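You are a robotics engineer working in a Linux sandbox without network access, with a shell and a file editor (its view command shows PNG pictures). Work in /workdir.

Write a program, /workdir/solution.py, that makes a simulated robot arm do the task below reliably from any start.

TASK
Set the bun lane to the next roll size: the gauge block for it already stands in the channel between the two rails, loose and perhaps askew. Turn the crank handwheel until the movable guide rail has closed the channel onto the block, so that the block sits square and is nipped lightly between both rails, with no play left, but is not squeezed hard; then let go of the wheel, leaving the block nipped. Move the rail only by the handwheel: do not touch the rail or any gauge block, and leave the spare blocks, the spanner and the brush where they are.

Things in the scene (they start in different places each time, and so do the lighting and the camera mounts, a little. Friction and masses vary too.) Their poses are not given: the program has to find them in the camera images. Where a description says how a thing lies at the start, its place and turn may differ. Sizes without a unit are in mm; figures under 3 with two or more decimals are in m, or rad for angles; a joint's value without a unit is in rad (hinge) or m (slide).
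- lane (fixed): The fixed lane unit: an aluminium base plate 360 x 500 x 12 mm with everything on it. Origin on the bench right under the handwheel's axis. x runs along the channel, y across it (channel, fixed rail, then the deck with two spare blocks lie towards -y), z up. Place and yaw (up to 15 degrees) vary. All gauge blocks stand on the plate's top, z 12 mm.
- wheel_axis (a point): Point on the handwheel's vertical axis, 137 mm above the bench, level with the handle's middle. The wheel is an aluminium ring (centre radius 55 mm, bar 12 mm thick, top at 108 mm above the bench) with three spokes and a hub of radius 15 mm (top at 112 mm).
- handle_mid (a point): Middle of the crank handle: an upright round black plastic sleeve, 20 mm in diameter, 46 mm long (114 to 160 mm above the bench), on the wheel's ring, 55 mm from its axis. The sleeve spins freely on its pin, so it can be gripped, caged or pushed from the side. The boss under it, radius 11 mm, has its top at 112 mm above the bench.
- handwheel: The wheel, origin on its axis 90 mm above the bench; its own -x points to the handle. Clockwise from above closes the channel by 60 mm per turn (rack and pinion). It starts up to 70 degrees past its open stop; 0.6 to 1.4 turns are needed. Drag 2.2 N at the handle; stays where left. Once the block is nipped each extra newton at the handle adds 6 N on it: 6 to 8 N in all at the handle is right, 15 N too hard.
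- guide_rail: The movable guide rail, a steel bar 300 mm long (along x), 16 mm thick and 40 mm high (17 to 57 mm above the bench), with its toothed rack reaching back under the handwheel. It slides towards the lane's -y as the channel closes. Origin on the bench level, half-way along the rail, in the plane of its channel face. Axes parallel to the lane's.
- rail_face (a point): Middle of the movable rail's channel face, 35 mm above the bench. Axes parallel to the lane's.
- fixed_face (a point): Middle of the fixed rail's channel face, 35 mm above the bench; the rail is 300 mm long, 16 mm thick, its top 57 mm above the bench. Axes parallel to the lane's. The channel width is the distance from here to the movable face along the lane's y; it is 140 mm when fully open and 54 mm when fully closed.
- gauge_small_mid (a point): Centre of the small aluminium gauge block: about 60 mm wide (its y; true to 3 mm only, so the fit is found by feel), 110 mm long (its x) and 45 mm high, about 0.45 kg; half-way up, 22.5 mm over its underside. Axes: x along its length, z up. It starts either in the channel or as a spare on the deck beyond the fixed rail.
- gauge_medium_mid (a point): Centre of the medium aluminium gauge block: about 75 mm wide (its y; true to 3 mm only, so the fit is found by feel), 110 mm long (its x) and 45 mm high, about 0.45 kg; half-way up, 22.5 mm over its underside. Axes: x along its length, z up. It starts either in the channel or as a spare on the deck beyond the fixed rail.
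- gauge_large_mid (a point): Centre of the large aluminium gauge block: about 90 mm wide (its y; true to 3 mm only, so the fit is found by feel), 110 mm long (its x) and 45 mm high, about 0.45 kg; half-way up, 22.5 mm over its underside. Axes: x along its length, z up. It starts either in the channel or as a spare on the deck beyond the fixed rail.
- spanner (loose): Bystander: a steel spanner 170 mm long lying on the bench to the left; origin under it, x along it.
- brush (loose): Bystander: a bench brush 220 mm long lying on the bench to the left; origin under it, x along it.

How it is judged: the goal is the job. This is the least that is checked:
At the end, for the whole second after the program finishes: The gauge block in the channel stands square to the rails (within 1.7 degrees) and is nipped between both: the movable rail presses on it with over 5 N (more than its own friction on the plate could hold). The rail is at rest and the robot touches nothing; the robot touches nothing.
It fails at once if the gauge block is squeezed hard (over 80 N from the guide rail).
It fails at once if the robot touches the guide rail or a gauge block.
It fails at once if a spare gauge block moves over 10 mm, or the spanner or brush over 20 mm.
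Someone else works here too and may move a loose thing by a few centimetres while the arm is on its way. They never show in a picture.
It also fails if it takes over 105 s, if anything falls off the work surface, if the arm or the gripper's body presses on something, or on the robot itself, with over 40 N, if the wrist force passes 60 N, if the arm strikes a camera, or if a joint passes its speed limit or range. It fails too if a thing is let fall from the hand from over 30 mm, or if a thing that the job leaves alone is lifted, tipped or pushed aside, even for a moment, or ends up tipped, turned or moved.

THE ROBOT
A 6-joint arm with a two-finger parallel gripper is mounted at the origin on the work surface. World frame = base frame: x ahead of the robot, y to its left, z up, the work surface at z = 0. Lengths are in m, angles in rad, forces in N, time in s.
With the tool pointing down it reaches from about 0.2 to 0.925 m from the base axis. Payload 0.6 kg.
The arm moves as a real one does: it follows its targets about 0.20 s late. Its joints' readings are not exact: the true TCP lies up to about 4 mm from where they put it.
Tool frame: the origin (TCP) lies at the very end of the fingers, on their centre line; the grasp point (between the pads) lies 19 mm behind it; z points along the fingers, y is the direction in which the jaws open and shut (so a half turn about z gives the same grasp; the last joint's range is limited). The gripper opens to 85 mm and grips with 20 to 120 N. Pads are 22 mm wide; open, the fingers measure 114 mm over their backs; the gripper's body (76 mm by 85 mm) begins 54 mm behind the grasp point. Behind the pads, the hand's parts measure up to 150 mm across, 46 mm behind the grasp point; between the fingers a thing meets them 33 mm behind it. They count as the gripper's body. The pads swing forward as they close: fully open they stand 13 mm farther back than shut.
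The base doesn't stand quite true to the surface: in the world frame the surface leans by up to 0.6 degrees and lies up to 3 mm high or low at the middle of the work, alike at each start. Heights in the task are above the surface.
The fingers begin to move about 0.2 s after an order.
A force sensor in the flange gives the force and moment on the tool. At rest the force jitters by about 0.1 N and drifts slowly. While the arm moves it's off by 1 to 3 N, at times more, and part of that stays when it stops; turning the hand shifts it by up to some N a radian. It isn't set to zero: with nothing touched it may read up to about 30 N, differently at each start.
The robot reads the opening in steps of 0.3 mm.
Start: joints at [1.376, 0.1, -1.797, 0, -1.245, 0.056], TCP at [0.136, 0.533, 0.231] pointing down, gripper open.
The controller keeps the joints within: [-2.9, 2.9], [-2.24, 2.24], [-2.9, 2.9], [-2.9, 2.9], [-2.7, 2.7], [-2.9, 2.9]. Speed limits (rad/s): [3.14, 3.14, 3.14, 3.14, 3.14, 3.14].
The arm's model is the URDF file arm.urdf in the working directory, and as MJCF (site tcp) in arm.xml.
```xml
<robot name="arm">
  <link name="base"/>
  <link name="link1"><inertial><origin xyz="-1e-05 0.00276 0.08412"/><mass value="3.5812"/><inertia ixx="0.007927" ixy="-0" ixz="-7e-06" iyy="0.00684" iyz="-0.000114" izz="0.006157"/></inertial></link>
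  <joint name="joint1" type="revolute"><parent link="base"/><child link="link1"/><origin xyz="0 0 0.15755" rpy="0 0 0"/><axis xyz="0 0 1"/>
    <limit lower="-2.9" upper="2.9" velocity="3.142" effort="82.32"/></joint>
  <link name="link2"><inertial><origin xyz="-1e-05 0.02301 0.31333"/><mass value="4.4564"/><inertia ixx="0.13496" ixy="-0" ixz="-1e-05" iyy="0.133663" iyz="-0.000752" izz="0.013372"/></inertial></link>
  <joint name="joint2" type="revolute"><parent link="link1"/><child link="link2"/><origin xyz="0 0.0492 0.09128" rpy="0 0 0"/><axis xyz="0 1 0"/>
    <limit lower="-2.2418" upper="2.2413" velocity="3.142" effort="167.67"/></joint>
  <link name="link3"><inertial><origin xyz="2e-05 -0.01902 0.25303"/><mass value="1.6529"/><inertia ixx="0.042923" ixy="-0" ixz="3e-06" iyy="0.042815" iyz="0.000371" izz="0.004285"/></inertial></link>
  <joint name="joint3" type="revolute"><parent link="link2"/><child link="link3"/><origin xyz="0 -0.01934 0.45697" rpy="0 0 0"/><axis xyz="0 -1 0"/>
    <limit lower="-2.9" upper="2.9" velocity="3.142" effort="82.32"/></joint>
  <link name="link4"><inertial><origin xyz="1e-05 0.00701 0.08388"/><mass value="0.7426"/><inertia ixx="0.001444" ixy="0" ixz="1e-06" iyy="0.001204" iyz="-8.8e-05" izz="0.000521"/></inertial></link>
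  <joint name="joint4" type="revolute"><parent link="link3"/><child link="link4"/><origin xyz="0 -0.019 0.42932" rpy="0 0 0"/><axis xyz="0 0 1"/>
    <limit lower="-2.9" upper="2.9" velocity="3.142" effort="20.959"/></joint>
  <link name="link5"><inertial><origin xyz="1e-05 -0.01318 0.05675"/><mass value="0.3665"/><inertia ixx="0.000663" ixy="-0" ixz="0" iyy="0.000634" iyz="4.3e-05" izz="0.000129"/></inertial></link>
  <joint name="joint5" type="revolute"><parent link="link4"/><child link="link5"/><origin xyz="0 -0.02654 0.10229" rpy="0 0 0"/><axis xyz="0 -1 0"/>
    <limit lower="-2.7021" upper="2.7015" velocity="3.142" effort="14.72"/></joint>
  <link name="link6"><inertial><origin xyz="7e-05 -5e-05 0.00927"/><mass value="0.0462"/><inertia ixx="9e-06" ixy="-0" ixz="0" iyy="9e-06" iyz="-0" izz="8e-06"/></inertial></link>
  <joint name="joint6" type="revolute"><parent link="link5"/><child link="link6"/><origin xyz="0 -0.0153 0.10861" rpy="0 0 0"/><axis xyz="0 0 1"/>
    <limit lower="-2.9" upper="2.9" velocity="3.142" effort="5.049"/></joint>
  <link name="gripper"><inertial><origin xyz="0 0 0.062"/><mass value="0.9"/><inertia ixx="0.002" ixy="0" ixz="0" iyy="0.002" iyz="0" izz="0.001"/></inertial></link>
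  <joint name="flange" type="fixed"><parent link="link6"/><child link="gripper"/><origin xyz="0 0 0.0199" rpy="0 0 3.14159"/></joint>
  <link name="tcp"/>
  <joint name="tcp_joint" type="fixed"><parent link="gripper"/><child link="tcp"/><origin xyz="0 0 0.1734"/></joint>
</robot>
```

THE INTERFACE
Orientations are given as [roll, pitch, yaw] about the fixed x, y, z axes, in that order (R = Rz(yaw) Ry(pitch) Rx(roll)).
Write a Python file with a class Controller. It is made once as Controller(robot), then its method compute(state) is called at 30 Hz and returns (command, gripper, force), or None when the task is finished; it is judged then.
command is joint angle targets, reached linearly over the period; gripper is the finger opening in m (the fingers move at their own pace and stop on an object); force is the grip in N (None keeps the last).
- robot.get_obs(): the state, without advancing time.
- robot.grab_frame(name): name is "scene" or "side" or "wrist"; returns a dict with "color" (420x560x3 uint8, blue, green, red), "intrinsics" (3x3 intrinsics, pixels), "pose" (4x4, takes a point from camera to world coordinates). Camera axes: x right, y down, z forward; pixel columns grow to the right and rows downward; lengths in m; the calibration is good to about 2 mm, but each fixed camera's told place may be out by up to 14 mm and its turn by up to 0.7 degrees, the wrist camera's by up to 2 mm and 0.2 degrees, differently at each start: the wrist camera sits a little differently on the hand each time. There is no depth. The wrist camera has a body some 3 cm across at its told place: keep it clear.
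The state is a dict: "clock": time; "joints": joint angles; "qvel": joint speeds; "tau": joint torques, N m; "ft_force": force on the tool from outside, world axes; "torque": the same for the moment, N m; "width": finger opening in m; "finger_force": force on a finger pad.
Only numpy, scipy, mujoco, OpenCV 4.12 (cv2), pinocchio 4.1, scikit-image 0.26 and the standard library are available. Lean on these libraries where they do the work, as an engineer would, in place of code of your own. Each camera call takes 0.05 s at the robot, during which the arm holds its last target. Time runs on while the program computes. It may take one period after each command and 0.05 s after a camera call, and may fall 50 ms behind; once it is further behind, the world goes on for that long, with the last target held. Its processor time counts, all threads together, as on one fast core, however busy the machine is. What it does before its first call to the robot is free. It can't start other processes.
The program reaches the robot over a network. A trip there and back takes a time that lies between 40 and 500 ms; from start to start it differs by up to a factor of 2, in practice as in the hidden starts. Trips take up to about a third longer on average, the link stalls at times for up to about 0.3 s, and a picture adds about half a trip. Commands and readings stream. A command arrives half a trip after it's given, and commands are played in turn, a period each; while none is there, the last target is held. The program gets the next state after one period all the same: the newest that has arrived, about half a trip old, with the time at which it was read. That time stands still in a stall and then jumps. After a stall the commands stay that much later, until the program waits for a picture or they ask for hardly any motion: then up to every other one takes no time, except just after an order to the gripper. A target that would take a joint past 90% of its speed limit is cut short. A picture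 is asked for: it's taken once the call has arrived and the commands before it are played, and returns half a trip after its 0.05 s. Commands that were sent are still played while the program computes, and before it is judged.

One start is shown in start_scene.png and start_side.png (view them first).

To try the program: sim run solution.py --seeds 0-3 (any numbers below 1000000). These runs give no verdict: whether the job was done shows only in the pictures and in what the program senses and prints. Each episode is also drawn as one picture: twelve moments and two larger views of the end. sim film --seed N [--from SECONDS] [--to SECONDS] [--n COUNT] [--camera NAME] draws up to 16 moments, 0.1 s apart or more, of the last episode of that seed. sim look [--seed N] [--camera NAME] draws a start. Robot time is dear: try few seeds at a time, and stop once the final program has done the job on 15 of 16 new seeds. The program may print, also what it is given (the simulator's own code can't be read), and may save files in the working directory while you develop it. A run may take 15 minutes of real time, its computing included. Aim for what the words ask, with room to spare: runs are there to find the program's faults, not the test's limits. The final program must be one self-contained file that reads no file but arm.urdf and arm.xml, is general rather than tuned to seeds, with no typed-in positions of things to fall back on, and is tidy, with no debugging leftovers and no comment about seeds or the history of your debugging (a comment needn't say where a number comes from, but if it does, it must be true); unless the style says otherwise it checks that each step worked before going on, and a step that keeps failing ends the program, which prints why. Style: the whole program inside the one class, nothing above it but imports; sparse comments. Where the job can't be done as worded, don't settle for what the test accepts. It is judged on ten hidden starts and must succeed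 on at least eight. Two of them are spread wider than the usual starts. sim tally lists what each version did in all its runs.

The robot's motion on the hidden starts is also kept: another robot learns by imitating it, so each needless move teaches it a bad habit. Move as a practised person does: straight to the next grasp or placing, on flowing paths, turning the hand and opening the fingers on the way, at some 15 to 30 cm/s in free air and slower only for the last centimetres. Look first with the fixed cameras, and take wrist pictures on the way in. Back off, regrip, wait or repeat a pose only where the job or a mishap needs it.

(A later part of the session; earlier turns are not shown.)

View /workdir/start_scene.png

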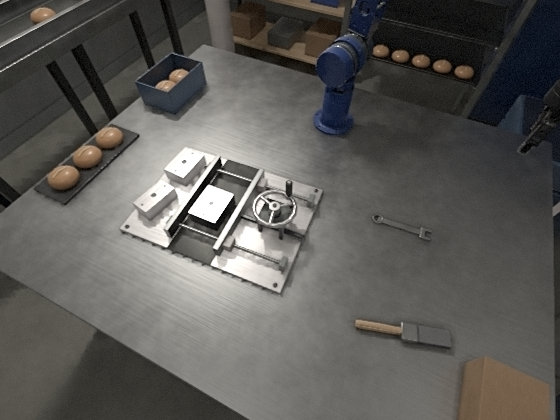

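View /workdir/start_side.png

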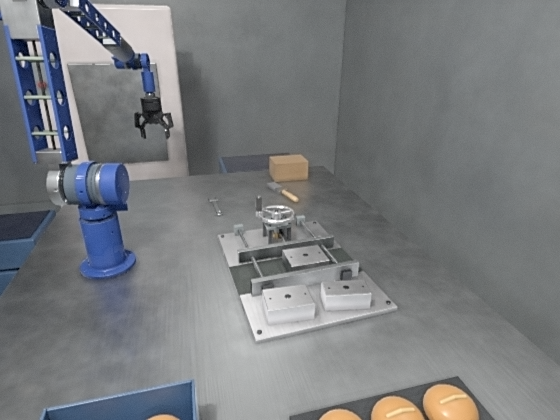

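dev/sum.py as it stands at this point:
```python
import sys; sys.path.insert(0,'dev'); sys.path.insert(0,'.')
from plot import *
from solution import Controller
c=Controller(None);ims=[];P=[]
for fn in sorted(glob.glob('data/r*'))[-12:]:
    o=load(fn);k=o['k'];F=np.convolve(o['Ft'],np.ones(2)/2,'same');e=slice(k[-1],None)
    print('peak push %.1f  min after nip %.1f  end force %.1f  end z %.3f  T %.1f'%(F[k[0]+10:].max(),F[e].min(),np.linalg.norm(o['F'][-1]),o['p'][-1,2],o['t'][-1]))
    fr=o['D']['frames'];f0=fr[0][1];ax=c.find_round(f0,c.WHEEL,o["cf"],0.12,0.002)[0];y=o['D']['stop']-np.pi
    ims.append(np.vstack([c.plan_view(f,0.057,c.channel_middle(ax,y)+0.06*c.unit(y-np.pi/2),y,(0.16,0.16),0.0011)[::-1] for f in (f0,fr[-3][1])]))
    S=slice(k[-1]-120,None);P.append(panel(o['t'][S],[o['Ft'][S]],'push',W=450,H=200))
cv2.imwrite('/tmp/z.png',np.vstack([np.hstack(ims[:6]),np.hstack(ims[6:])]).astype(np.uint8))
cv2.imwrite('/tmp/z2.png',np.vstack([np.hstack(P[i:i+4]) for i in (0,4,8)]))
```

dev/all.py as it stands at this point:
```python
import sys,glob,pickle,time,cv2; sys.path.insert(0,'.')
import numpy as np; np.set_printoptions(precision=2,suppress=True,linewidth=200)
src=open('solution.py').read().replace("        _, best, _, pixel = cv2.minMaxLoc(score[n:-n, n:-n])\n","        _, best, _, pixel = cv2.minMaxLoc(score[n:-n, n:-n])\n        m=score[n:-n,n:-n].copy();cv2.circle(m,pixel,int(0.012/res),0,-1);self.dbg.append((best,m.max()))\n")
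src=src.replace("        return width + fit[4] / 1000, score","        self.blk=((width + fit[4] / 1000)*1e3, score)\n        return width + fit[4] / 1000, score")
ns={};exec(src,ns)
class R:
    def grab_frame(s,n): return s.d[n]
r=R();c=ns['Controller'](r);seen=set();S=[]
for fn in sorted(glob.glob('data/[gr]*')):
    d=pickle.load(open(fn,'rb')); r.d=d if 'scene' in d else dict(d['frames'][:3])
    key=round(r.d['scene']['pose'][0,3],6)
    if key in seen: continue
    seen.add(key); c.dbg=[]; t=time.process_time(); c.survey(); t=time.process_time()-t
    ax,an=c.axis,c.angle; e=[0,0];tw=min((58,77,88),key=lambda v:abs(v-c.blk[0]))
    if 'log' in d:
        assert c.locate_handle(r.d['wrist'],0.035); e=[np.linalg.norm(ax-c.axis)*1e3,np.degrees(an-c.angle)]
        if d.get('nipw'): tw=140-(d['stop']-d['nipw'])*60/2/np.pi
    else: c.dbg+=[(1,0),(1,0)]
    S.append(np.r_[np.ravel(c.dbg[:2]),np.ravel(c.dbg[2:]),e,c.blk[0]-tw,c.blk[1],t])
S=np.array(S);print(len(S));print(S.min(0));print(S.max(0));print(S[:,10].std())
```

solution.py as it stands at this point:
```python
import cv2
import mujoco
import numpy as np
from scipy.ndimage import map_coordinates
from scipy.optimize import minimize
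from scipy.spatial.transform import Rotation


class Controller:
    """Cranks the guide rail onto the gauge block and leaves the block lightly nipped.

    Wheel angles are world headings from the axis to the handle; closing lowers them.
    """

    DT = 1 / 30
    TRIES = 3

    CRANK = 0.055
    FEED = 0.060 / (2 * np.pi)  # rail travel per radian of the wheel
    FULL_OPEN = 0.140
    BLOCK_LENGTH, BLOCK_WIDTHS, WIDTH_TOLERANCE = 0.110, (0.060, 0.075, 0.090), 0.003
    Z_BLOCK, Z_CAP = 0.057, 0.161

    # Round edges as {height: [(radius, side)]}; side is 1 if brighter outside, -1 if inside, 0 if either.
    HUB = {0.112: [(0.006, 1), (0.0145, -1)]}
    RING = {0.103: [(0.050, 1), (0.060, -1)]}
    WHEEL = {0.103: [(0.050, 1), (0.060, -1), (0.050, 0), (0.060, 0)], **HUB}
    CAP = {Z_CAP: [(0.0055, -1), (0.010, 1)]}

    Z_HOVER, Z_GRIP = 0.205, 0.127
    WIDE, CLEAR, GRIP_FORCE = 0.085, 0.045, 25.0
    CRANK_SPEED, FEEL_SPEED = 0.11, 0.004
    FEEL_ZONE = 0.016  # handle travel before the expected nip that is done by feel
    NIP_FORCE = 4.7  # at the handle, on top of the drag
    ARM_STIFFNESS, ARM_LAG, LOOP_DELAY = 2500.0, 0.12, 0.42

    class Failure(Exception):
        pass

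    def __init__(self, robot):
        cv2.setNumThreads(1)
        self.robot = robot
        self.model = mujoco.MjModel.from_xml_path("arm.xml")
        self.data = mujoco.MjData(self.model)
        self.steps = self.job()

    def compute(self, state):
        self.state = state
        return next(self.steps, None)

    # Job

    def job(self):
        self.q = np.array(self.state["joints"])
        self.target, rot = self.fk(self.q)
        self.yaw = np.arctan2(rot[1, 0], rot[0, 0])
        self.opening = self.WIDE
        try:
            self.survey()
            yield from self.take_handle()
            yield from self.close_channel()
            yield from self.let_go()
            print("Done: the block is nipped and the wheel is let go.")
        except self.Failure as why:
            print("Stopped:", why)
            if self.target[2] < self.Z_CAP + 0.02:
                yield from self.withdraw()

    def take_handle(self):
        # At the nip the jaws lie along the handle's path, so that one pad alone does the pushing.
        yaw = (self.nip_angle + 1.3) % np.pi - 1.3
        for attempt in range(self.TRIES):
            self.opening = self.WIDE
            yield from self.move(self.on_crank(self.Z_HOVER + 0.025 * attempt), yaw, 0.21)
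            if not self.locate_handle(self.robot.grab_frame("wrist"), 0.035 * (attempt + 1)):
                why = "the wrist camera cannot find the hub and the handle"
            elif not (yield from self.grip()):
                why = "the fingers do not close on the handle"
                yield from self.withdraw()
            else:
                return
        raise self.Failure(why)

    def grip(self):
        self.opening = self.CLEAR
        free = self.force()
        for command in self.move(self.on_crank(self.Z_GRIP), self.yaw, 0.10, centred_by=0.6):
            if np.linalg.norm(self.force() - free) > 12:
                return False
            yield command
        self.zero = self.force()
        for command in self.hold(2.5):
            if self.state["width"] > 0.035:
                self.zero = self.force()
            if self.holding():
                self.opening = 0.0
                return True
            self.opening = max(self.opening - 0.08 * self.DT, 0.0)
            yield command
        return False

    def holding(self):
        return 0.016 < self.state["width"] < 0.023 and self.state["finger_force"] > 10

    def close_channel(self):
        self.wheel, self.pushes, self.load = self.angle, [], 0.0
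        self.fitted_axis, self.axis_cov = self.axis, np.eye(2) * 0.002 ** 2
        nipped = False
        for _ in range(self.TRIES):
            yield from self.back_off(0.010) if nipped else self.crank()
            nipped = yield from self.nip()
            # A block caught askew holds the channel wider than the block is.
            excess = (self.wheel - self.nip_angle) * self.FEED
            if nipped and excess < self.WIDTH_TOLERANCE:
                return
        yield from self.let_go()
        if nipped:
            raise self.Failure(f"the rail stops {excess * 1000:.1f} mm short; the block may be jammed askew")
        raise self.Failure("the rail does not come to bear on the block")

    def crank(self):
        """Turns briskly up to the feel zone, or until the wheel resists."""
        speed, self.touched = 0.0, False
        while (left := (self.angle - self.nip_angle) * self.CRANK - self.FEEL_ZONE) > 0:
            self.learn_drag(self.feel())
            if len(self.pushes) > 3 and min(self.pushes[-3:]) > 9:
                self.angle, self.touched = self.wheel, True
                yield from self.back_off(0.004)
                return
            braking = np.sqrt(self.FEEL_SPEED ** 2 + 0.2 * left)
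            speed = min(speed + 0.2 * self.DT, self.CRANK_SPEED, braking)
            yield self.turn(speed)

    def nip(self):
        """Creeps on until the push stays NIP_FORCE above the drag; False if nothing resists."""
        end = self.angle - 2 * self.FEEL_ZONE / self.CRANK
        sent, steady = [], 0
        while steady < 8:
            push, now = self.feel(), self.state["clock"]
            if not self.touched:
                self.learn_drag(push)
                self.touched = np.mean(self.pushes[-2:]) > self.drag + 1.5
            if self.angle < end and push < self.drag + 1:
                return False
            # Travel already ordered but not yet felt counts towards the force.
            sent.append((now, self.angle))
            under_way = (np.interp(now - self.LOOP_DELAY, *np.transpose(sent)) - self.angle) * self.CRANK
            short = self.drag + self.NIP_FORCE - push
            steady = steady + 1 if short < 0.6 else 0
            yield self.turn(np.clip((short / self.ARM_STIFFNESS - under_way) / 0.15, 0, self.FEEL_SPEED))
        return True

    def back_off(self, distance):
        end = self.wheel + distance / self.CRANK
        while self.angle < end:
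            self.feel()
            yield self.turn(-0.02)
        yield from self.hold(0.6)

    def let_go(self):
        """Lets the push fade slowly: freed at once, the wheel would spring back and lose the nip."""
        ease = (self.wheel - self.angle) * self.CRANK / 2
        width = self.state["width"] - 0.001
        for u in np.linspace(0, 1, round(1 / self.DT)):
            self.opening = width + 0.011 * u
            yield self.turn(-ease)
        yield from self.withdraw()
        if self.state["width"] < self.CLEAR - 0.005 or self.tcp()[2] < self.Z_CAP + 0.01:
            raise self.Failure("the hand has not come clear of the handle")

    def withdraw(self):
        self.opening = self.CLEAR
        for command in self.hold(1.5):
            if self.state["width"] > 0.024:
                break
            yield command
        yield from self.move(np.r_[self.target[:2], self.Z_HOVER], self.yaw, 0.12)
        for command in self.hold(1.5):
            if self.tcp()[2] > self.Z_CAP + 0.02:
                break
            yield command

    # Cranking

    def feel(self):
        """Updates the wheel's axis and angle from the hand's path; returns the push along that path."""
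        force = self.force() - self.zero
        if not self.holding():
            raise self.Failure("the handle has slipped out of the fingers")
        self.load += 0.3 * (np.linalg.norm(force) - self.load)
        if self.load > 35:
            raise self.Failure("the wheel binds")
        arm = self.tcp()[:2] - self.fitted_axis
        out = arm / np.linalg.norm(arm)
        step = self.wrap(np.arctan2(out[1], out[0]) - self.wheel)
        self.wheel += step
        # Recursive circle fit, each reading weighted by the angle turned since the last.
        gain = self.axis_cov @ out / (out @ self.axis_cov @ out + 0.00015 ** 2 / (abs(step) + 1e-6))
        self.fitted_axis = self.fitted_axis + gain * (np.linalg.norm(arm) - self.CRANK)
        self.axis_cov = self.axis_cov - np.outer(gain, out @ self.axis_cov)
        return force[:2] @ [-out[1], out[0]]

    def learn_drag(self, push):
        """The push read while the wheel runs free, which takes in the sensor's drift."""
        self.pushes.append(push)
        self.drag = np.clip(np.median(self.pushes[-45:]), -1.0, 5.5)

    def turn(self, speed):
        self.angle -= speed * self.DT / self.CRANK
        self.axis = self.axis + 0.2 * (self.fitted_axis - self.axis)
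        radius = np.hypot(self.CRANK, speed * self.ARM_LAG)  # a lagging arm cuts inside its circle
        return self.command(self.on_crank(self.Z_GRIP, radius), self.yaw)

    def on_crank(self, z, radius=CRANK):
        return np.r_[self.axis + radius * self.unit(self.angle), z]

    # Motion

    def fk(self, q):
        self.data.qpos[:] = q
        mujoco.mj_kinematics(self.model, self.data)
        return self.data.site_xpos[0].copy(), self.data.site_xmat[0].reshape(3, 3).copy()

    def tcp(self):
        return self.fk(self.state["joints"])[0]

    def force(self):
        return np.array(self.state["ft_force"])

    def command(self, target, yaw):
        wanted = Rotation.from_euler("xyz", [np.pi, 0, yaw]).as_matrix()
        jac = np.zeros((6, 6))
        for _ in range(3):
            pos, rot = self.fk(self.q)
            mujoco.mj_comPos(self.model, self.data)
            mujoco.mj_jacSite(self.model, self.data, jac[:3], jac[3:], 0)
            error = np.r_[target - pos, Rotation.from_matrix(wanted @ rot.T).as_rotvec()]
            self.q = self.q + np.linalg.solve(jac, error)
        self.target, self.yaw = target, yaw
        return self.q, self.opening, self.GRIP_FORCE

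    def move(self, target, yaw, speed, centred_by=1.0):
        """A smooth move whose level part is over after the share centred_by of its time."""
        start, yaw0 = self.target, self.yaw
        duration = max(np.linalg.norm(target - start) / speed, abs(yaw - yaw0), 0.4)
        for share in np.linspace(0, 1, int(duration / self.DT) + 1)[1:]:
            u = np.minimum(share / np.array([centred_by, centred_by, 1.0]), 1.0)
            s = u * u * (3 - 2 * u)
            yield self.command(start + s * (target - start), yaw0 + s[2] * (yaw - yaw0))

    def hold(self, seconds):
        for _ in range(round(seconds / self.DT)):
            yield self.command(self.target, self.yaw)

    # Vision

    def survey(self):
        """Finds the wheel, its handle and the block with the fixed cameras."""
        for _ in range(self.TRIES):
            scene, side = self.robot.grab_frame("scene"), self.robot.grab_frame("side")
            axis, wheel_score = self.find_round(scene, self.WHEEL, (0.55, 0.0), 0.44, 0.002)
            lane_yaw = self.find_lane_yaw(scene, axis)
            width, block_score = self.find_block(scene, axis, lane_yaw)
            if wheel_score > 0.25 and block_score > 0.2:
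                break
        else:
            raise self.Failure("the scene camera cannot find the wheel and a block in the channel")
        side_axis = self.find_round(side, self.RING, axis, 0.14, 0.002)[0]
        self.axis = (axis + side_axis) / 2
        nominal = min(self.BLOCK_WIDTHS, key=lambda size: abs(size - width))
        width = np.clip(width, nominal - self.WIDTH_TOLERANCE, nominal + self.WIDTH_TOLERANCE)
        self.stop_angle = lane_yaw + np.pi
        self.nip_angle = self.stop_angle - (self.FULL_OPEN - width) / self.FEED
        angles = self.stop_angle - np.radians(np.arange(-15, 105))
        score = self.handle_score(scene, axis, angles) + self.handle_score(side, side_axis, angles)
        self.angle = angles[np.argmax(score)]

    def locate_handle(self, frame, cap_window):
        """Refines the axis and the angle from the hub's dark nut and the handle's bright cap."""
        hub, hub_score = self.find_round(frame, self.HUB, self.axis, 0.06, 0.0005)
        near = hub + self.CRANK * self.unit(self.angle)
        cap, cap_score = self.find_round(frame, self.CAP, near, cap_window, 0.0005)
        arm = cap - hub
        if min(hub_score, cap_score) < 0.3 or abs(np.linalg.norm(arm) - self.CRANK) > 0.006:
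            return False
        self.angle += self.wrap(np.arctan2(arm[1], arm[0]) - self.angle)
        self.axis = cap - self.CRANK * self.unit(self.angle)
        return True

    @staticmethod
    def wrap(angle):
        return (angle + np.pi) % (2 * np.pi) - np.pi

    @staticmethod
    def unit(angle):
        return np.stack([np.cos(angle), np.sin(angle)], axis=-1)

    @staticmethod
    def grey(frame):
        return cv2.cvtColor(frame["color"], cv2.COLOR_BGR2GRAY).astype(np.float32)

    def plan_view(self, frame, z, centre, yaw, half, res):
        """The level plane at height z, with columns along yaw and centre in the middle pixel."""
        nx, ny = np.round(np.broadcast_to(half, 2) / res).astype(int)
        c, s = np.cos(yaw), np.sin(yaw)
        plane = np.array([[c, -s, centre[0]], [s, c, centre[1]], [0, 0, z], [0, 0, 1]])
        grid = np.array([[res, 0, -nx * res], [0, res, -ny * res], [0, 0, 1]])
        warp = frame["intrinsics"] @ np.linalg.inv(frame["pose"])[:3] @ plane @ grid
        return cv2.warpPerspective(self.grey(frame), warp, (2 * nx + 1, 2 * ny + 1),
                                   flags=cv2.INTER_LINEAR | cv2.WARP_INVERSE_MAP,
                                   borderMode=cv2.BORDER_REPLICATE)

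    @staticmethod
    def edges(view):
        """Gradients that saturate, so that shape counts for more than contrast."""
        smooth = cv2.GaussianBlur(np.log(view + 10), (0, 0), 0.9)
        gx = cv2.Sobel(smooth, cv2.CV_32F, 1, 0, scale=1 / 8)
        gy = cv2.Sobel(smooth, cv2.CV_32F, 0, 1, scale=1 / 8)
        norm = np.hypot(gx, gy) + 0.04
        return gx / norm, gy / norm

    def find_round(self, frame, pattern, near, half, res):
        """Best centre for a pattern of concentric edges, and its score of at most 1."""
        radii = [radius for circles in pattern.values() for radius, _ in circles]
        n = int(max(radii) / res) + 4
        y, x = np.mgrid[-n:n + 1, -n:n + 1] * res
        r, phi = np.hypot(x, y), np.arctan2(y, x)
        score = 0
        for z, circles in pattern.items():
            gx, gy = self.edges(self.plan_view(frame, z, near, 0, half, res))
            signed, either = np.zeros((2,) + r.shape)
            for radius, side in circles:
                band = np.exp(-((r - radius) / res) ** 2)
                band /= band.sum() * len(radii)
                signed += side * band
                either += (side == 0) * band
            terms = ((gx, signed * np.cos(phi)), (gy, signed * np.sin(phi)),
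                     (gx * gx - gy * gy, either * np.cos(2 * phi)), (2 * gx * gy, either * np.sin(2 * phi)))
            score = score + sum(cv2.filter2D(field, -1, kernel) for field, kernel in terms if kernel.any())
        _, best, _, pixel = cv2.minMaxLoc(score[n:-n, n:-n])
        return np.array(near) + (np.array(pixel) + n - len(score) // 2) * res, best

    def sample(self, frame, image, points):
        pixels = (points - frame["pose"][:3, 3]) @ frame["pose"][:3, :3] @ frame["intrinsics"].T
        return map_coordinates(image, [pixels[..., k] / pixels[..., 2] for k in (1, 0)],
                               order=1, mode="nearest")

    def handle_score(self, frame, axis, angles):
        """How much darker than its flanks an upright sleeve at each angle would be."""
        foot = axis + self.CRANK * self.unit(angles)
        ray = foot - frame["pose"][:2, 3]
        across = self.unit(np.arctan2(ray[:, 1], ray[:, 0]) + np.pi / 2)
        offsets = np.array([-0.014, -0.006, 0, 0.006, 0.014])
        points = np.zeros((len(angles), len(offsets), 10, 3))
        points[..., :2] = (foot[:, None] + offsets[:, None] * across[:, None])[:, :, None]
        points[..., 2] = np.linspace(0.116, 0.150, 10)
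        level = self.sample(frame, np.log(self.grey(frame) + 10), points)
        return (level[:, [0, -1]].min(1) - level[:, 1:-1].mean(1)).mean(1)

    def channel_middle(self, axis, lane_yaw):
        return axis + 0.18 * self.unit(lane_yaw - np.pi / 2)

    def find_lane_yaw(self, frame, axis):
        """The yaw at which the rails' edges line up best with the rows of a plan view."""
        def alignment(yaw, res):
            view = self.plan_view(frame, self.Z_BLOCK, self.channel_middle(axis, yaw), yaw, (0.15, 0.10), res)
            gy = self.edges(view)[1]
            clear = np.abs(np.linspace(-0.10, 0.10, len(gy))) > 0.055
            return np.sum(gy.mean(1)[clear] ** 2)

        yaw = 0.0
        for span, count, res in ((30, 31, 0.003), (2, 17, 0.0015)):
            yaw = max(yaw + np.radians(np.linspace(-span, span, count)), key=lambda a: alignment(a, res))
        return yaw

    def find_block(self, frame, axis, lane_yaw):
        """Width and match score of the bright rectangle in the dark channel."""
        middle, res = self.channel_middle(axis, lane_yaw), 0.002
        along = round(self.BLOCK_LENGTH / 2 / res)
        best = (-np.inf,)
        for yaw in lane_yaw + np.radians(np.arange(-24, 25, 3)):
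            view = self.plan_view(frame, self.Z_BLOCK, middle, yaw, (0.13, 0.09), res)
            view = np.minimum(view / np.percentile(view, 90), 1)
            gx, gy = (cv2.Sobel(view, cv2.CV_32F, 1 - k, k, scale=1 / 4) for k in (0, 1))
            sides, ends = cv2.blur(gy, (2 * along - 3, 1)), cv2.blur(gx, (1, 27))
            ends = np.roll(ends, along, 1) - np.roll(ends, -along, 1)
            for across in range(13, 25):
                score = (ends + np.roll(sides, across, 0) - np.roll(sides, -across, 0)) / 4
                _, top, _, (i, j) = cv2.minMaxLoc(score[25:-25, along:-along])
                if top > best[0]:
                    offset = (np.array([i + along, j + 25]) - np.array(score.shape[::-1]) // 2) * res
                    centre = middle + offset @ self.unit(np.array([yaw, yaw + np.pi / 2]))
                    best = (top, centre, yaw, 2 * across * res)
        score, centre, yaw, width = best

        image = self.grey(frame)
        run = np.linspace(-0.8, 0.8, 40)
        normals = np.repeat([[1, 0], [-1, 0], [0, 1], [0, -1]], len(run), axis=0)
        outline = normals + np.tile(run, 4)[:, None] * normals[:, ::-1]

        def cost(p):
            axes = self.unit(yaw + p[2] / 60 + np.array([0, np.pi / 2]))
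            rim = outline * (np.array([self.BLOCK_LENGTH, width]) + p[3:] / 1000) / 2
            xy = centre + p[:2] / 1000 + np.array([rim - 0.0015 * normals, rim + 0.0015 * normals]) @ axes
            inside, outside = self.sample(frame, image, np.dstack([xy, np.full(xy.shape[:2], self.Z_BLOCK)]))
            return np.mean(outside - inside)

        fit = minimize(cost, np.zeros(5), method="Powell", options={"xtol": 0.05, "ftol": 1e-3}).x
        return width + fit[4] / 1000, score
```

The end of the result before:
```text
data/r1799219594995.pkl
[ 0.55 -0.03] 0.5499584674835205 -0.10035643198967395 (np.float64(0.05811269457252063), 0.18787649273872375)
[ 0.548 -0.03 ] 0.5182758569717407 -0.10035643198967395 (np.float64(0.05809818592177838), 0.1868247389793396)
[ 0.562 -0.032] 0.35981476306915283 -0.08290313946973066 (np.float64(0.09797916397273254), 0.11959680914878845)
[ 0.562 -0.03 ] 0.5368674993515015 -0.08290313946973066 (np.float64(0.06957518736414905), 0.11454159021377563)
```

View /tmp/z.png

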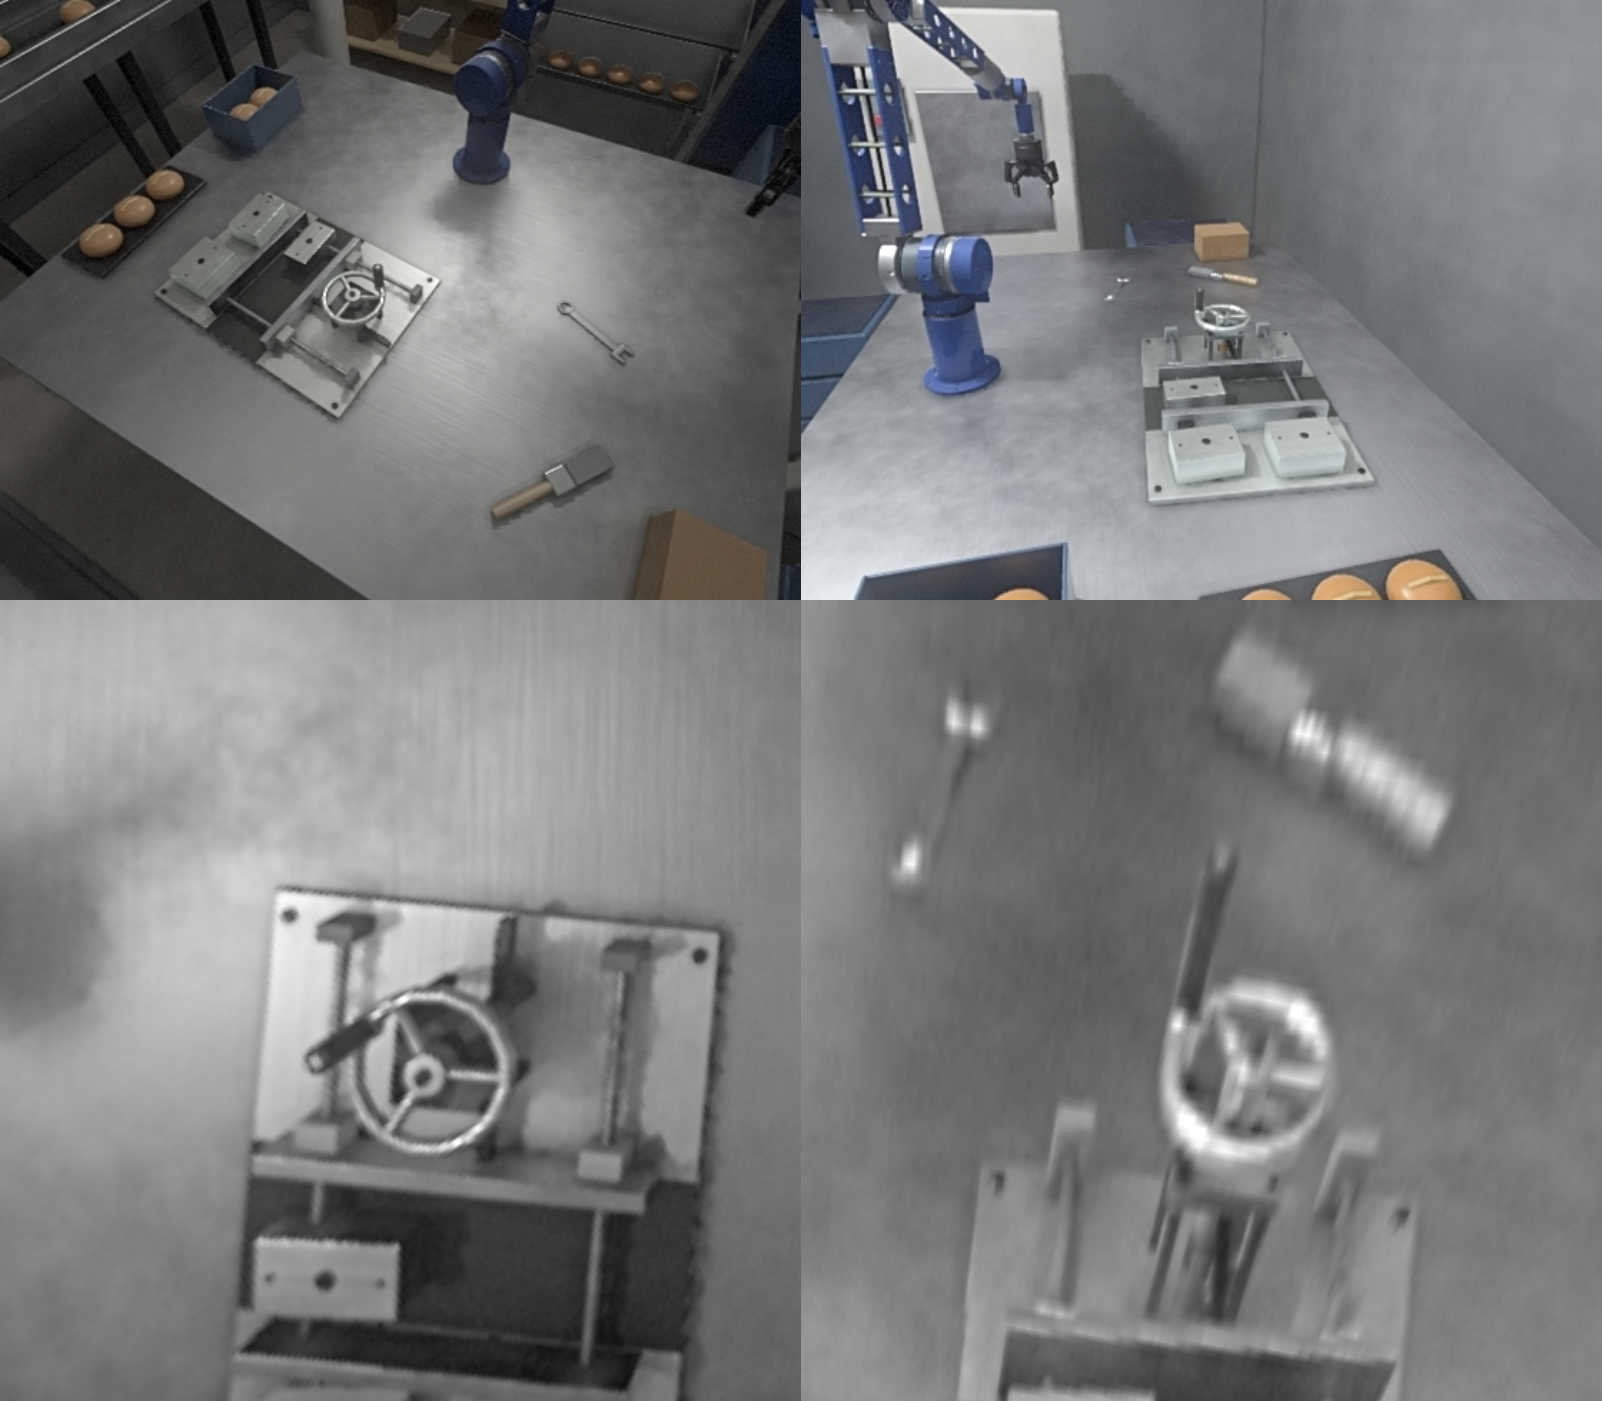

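```bash
cd /workdir; python3 - <<'E'
s=open('solution.py').read()
def rep(a,b):
    global s
    assert s.count(a)==1,a
    s=s.replace(a,b)
rep("middle, yaw, (0.13, 0.09), res)","middle, yaw, (0.19, 0.11), res)")
rep('''            for across in range(13, 25):
                score = (ends + np.roll''','''            hole = cv2.blur(view, (15, 15)) - cv2.blur(view, (5, 5))
            for across in range(13, 25):
                score = (hole + ends + np.roll''')
rep("across, 0)) / 4","across, 0)) / 5")
rep("the bright rectangle in the dark channel","the bright rectangle, with its dark centre hole, in the channel")
rep("    FULL_OPEN = 0.140\n","    FULL_OPEN, NEARLY_SHUT = 0.140, 0.056\n")
rep('''        end = self.angle - 2 * self.FEEL_ZONE / self.CRANK
''','''        zone = self.FEEL_ZONE / self.CRANK
        end = self.angle - 2 * zone if self.angle > self.nip_angle + zone else self.angle_for(self.NEARLY_SHUT)
''')
rep("self.stop_angle - (self.FULL_OPEN - width) / self.FEED","self.angle_for(width)")
rep('''    def on_crank(''','''    def angle_for(self, channel_width):
        return self.stop_angle - (self.FULL_OPEN - channel_width) / self.FEED

    def on_crank(''')
open('solution.py','w').write(s)
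E
sed -i "s/    if 'log' in d:/    if 'log' in d and len(d['log'])>5:/" dev/all.py; python3 dev/all.py
cat > dev/hard.py <<'E'
import sys,glob,pickle; sys.path.insert(0,'.')
import numpy as np
from solution import Controller
c=Controller(None);E=[]
for fn in sorted(glob.glob('data/r*')):
    d=pickle.load(open(fn,'rb'))
    if not d.get('nipw'): continue
    ax=c.find_round(d['frames'][0][1],c.WHEEL,(0.55,0),0.44,0.002)[0]
    w,s=c.find_block(d['frames'][-3][1],ax,d['stop']-np.pi);E.append((round(w*1e3-140+(d['stop']-d['nipw'])*60/2/np.pi,1),round(s,2)))
print('end pictures, block against both rails:',[tuple(map(float,e)) for e in E])
E
python3 dev/hard.py
```

```text
48
[ 0.39  0.17  0.29  0.13  0.53  0.    0.42  0.    0.   -5.92 -1.35  0.38  0.12]
[ 0.61  0.26  0.62  0.27  1.    0.43  1.    0.4  24.74  4.94  2.8   0.56  0.14]
0.9039886465882869
end pictures, block against both rails: [(-5.6, 0.29), (31.4, 0.41), (-4.8, 0.27), (-5.2, 0.33), (27.7, 0.35), (-4.1, 0.31), (-4.8, 0.33), (19.4, 0.31), (29.1, 0.29), (29.1, 0.33), (27.5, 0.35), (-4.6, 0.33), (-5.4, 0.32), (-3.5, 0.39), (5.8, 0.34), (40.2, 0.34), (-3.5, 0.38), (-2.5, 0.32), (6.4, 0.31), (30.1, 0.35), (36.6, 0.33), (-6.4, 0.28), (-2.0, 0.35), (28.7, 0.45), (-4.0, 0.36), (40.1, 0.34), (-3.8, 0.37), (2.8, 0.35), (-2.7, 0.37), (31.5, 0.48), (13.4, 0.33), (-4.3, 0.3), (-3.2, 0.43), (31.1, 0.39), (-3.3, 0.33), (-5.1, 0.34), (30.6, 0.39), (31.0, 0.34)]
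```

```bash
cd /workdir; sim run dev/logged.py --seeds 206-206 | grep -v -e drawn -e printed -e pkl; sim run dev/logged.py --seeds 300-311 | grep -v -e drawn -e printed -e pkl; python3 dev/sum.py; sim run solution.py --seeds 312-315 | grep -v -e drawn -e printed; python3 -c "
import cv2,glob,numpy as np
cv2.imwrite('/tmp/z3.png',np.vstack([np.hstack([cv2.imread(glob.glob('pics/film_*_%d.png'%s)[0])[675:] for s in r]) for r in ((312,313),(314,315))]))"
```

View /tmp/z.png

View /tmp/z3.png

```text
seed 206: ran (21.72 s, 0.07 s of it while the program computed)
  peaks (forces smoothed over 0.04 s; joint_speed as a share of its limit): {'wrist_N': 14.12, 'joint_speed': 0.24}
    scores [0.55, 0.54, 0.67, 0.52] w 58.2 past 0.9 mm drag 3.2 push 7.7 lead 4.0 yaw 44 felt width 58.08 True
    Done: the block is nipped and the wheel is let go.
1 run
seed 300: ran (19.77 s, 0.1 s of it while the program computed)
  peaks (forces smoothed over 0.04 s; joint_speed as a share of its limit): {'wrist_N': 14.02, 'joint_speed': 0.23}
    scores [0.58, 0.52, 0.71, 0.48] w 77.3 past 1.8 mm drag 2.6 push 7.1 lead 3.3 yaw -23 felt width 76.98 True
    Done: the block is nipped and the wheel is let go.
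seed 301: ran (20.19 s, 0.09 s of it while the program computed)
  peaks (forces smoothed over 0.04 s; joint_speed as a share of its limit): {'wrist_N': 14.99, 'joint_speed': 0.25}
    scores [0.52, 0.43, 0.66, 0.42] w 58.0 past -0.4 mm drag 2.5 push 6.9 lead 2.9 yaw 60 felt width 58.06 True
    Done: the block is nipped and the wheel is let go.
seed 302: ran (18.94 s, 0.08 s of it while the program computed)
  peaks (forces smoothed over 0.04 s; joint_speed as a share of its limit): {'wrist_N': 10.71, 'joint_speed': 0.21}
    scores [0.38, 0.4, 0.57, 0.39] w 88.7 past 3.8 mm drag 2.6 push 7.7 lead 1.9 yaw 53 felt width 88.02 True
    Done: the block is nipped and the wheel is let go.
seed 303: ran (24.55 s, 0.07 s of it while the program computed)
  peaks (forces smoothed over 0.04 s; joint_speed as a share of its limit): {'wrist_N': 15.3, 'joint_speed': 0.21}
    scores [0.53, 0.59, 0.58, 0.5] w 60.4 past 13.8 mm drag 2.3 push 6.7 lead 4.5 yaw 56 felt width 57.97 True
    Done: the block is nipped and the wheel is let go.
seed 304: ran (21.03 s, 0.07 s of it while the program computed)
  peaks (forces smoothed over 0.04 s; joint_speed as a share of its limit): {'wrist_N': 15.89, 'joint_speed': 0.23}
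    scores [0.51, 0.42, 0.67, 0.58] w 77.9 past 5.8 mm drag 2.9 push 7.2 lead 2.4 yaw -8 felt width 76.92 True
    Done: the block is nipped and the wheel is let go.
seed 305: ran (17.94 s, 0.07 s of it while the program computed)
  peaks (forces smoothed over 0.04 s; joint_speed as a share of its limit): {'wrist_N': 12.13, 'joint_speed': 0.23}
    scores [0.57, 0.44, 0.69, 0.46] w 87.6 past -1.9 mm drag 3.1 push 7.7 lead 2.2 yaw 47 felt width 87.91 True
    Done: the block is nipped and the wheel is let go.
seed 306: ran (20.67 s, 0.08 s of it while the program computed)
  peaks (forces smoothed over 0.04 s; joint_speed as a share of its limit): {'wrist_N': 13.89, 'joint_speed': 0.22}
    scores [0.46, 0.36, 0.64, 0.64] w 58.1 past 1.5 mm drag 2.4 push 6.8 lead 3.5 yaw 60 felt width 57.86 True
    Done: the block is nipped and the wheel is let go.
seed 307: ran (18.57 s, 0.1 s of it while the program computed)
  peaks (forces smoothed over 0.04 s; joint_speed as a share of its limit): {'wrist_N': 13.85, 'joint_speed': 0.2}
    scores [0.53, 0.37, 0.69, 0.66] w 76.8 past -0.9 mm drag 2.6 push 7.1 lead 3.5 yaw -8 felt width 76.91 True
    Done: the block is nipped and the wheel is let go.
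seed 308: ran (19.33 s, 0.06 s of it while the program computed)
  peaks (forces smoothed over 0.04 s; joint_speed as a share of its limit): {'wrist_N': 14.38, 'joint_speed': 0.2}
    scores [0.47, 0.39, 0.54, 0.62] w 57.2 past -4.4 mm drag 2.7 push 7.1 lead 4.6 yaw 43 felt width 57.93 True
    Done: the block is nipped and the wheel is let go.
seed 309: ran (21.27 s, 0.06 s of it while the program computed)
  peaks (forces smoothed over 0.04 s; joint_speed as a share of its limit): {'wrist_N': 12.44, 'joint_speed': 0.22}
    scores [0.48, 0.44, 0.6, 0.42] w 89.5 past 8.4 mm drag 3.0 push 7.6 lead 2.7 yaw 60 felt width 88.04 True
    Done: the block is nipped and the wheel is let go.
seed 310: ran (21.35 s, 0.09 s of it while the program computed)
  peaks (forces smoothed over 0.04 s; joint_speed as a share of its limit): {'wrist_N': 12.98, 'joint_speed': 0.22}
    scores [0.47, 0.3, 0.72, 0.67] w 78.0 past 6.7 mm drag 3.0 push 7.4 lead 3.0 yaw -6 felt width 76.84 True
    Done: the block is nipped and the wheel is let go.
seed 311: ran (20.3 s, 0.07 s of it while the program computed)
  peaks (forces smoothed over 0.04 s; joint_speed as a share of its limit): {'wrist_N': 14.53, 'joint_speed': 0.21}
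    scores [0.48, 0.38, 0.7, 0.52] w 58.0 past -0.4 mm drag 3.6 push 8.0 lead 3.7 yaw 53 felt width 58.05 True
    Done: the block is nipped and the wheel is let go.
12 run
peak push 7.8  min after nip -0.6  end force 0.3  end z 0.184  T 16.6
peak push 7.3  min after nip -0.4  end force 0.2  end z 0.182  T 17.6
peak push 7.2  min after nip -0.8  end force 0.5  end z 0.185  T 18.1
peak push 6.8  min after nip -0.8  end force 1.0  end z 0.182  T 22.5
peak push 8.0  min after nip -0.2  end force 0.6  end z 0.195  T 15.7
peak push 7.6  min after nip -0.2  end force 0.3  end z 0.183  T 18.8
peak push 6.9  min after nip -0.8  end force 1.4  end z 0.182  T 18.6
peak push 7.2  min after nip -0.3  end force 1.0  end z 0.183  T 16.4
peak push 7.3  min after nip -0.5  end force 0.7  end z 0.183  T 17.1
peak push 7.6  min after nip -0.3  end force 0.7  end z 0.194  T 19.1
peak push 7.6  min after nip -0.4  end force 1.0  end z 0.184  T 19.2
peak push 8.1  min after nip 0.2  end force 1.1  end z 0.186  T 18.0
seed 312: ran (18.57 s, 0.09 s of it while the program computed)
  peaks (forces smoothed over 0.04 s; joint_speed as a share of its limit): {'wrist_N': 12.57, 'joint_speed': 0.2}
    Done: the block is nipped and the wheel is let go.
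seed 313: ran (22.41 s, 0.11 s of it while the program computed)
  peaks (forces smoothed over 0.04 s; joint_speed as a share of its limit): {'wrist_N': 15.55, 'joint_speed': 0.21}
    Done: the block is nipped and the wheel is let go.
seed 314: ran (14.97 s)
  peaks (forces smoothed over 0.04 s; joint_speed as a share of its limit): {'wrist_N': 11.22, 'joint_speed': 0.22}
    Done: the block is nipped and the wheel is let go.
seed 315: ran (17.93 s)
  peaks (forces smoothed over 0.04 s; joint_speed as a share of its limit): {'wrist_N': 12.23, 'joint_speed': 0.2}
    Done: the block is nipped and the wheel is let go.
4 run
```

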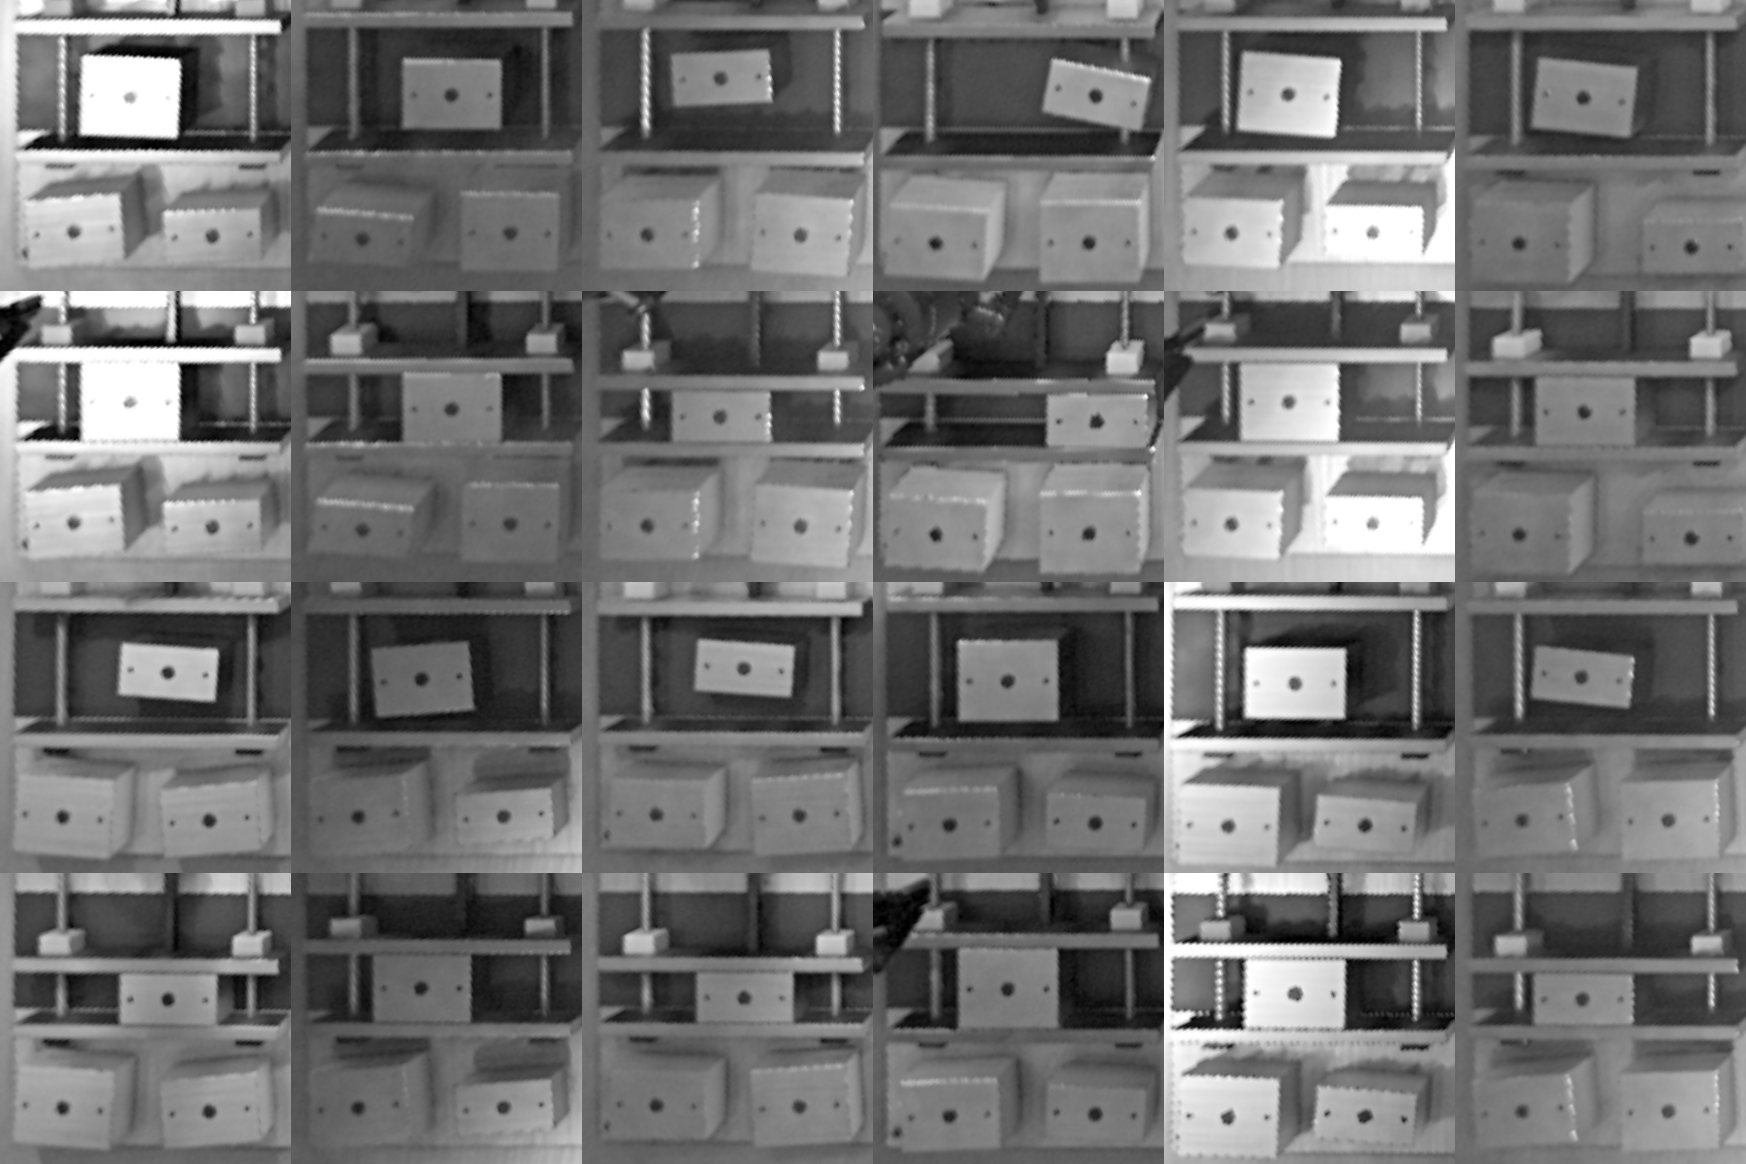

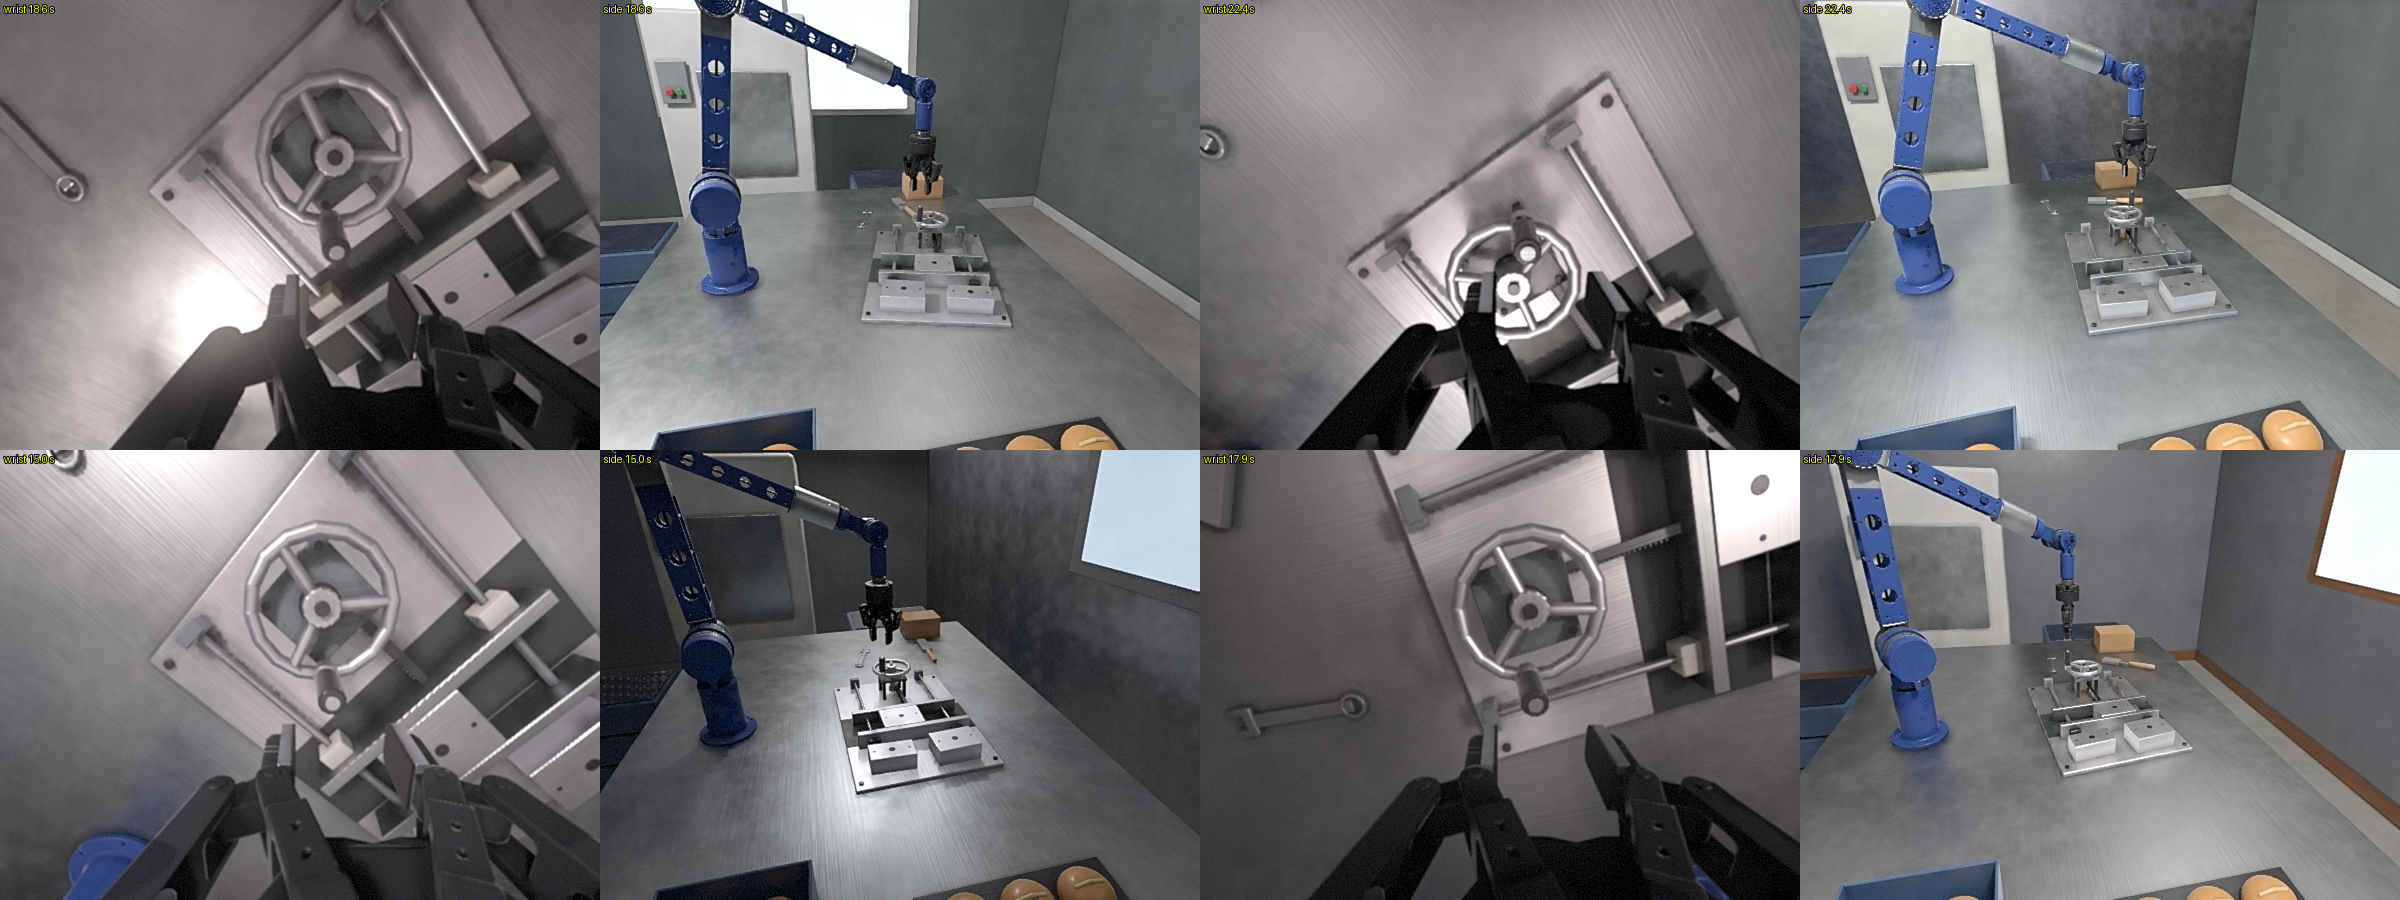

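```bash
cd /workdir; grep -n -e print -e '#' solution.py; head -12 solution.py; wc -l solution.py; rm -rf __pycache__; sim tally | tail -8
```

```text
19:    FEED = 0.060 / (2 * np.pi)  # rail travel per radian of the wheel
24:    # Round edges as {height: [(radius, side)]}; side is 1 if brighter outside, -1 if inside, 0 if either.
33:    FEEL_ZONE = 0.016  # handle travel before the expected nip that is done by feel
34:    NIP_FORCE = 4.7  # at the handle, on top of the drag
51:    # Job
63:            print("Done: the block is nipped and the wheel is let go.")
65:            print("Stopped:", why)
70:        # At the nip the jaws lie along the handle's path, so that one pad alone does the pushing.
112:            # A block caught askew holds the channel wider than the block is.
146:            # Travel already ordered but not yet felt counts towards the force.
184:    # Cranking
198:        # Recursive circle fit, each reading weighted by the angle turned since the last.
212:        radius = np.hypot(self.CRANK, speed * self.ARM_LAG)  # a lagging arm cuts inside its circle
221:    # Motion
259:    # Vision
import cv2
import mujoco
import numpy as np
from scipy.ndimage import map_coordinates
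from scipy.optimize import minimize
from scipy.spatial.transform import Rotation


class Controller:
    """Cranks the guide rail onto the gauge block and leaves the block lightly nipped.

    Wheel angles are world headings from the axis to the handle; closing lowers them.
414 solution.py
version 5, dev/probe.py: 2 runs, on seeds 13-14; peak wrist force 14 N, highest fall 0 mm, largest shift of a thing to be left alone 0 mm
version 6, dev/probe.py: 3 runs, on seeds 13-14,103; peak wrist force 17 N, highest fall 0 mm, largest shift of a thing to be left alone 0 mm
version 7, dev/logged.py: 8 runs, on seeds 20-27; peak wrist force 16 N, highest fall 0 mm, largest shift of a thing to be left alone 0 mm
version 8, dev/fault.py: 2 runs, on seeds 23,25; peak wrist force 24 N, highest fall 0 mm, largest shift of a thing to be left alone 0 mm
version 9, dev/logged.py: 39 runs, on seeds 100-111,113,200-211,300-311; peak wrist force 17 N, highest fall 0 mm, largest shift of a thing to be left alone 0 mm
version 10, solution.py: 4 runs, on seeds 112-115; peak wrist force 14 N, highest fall 0 mm, largest shift of a thing to be left alone 0 mm
version 11, solution.py: 4 runs, on seeds 212-215; peak wrist force 13 N, highest fall 0 mm, largest shift of a thing to be left alone 0 mm
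version 12, solution.py as it stands: 4 runs, on seeds 312-315; peak wrist force 16 N, highest fall 0 mm, largest shift of a thing to be left alone 0 mm
```

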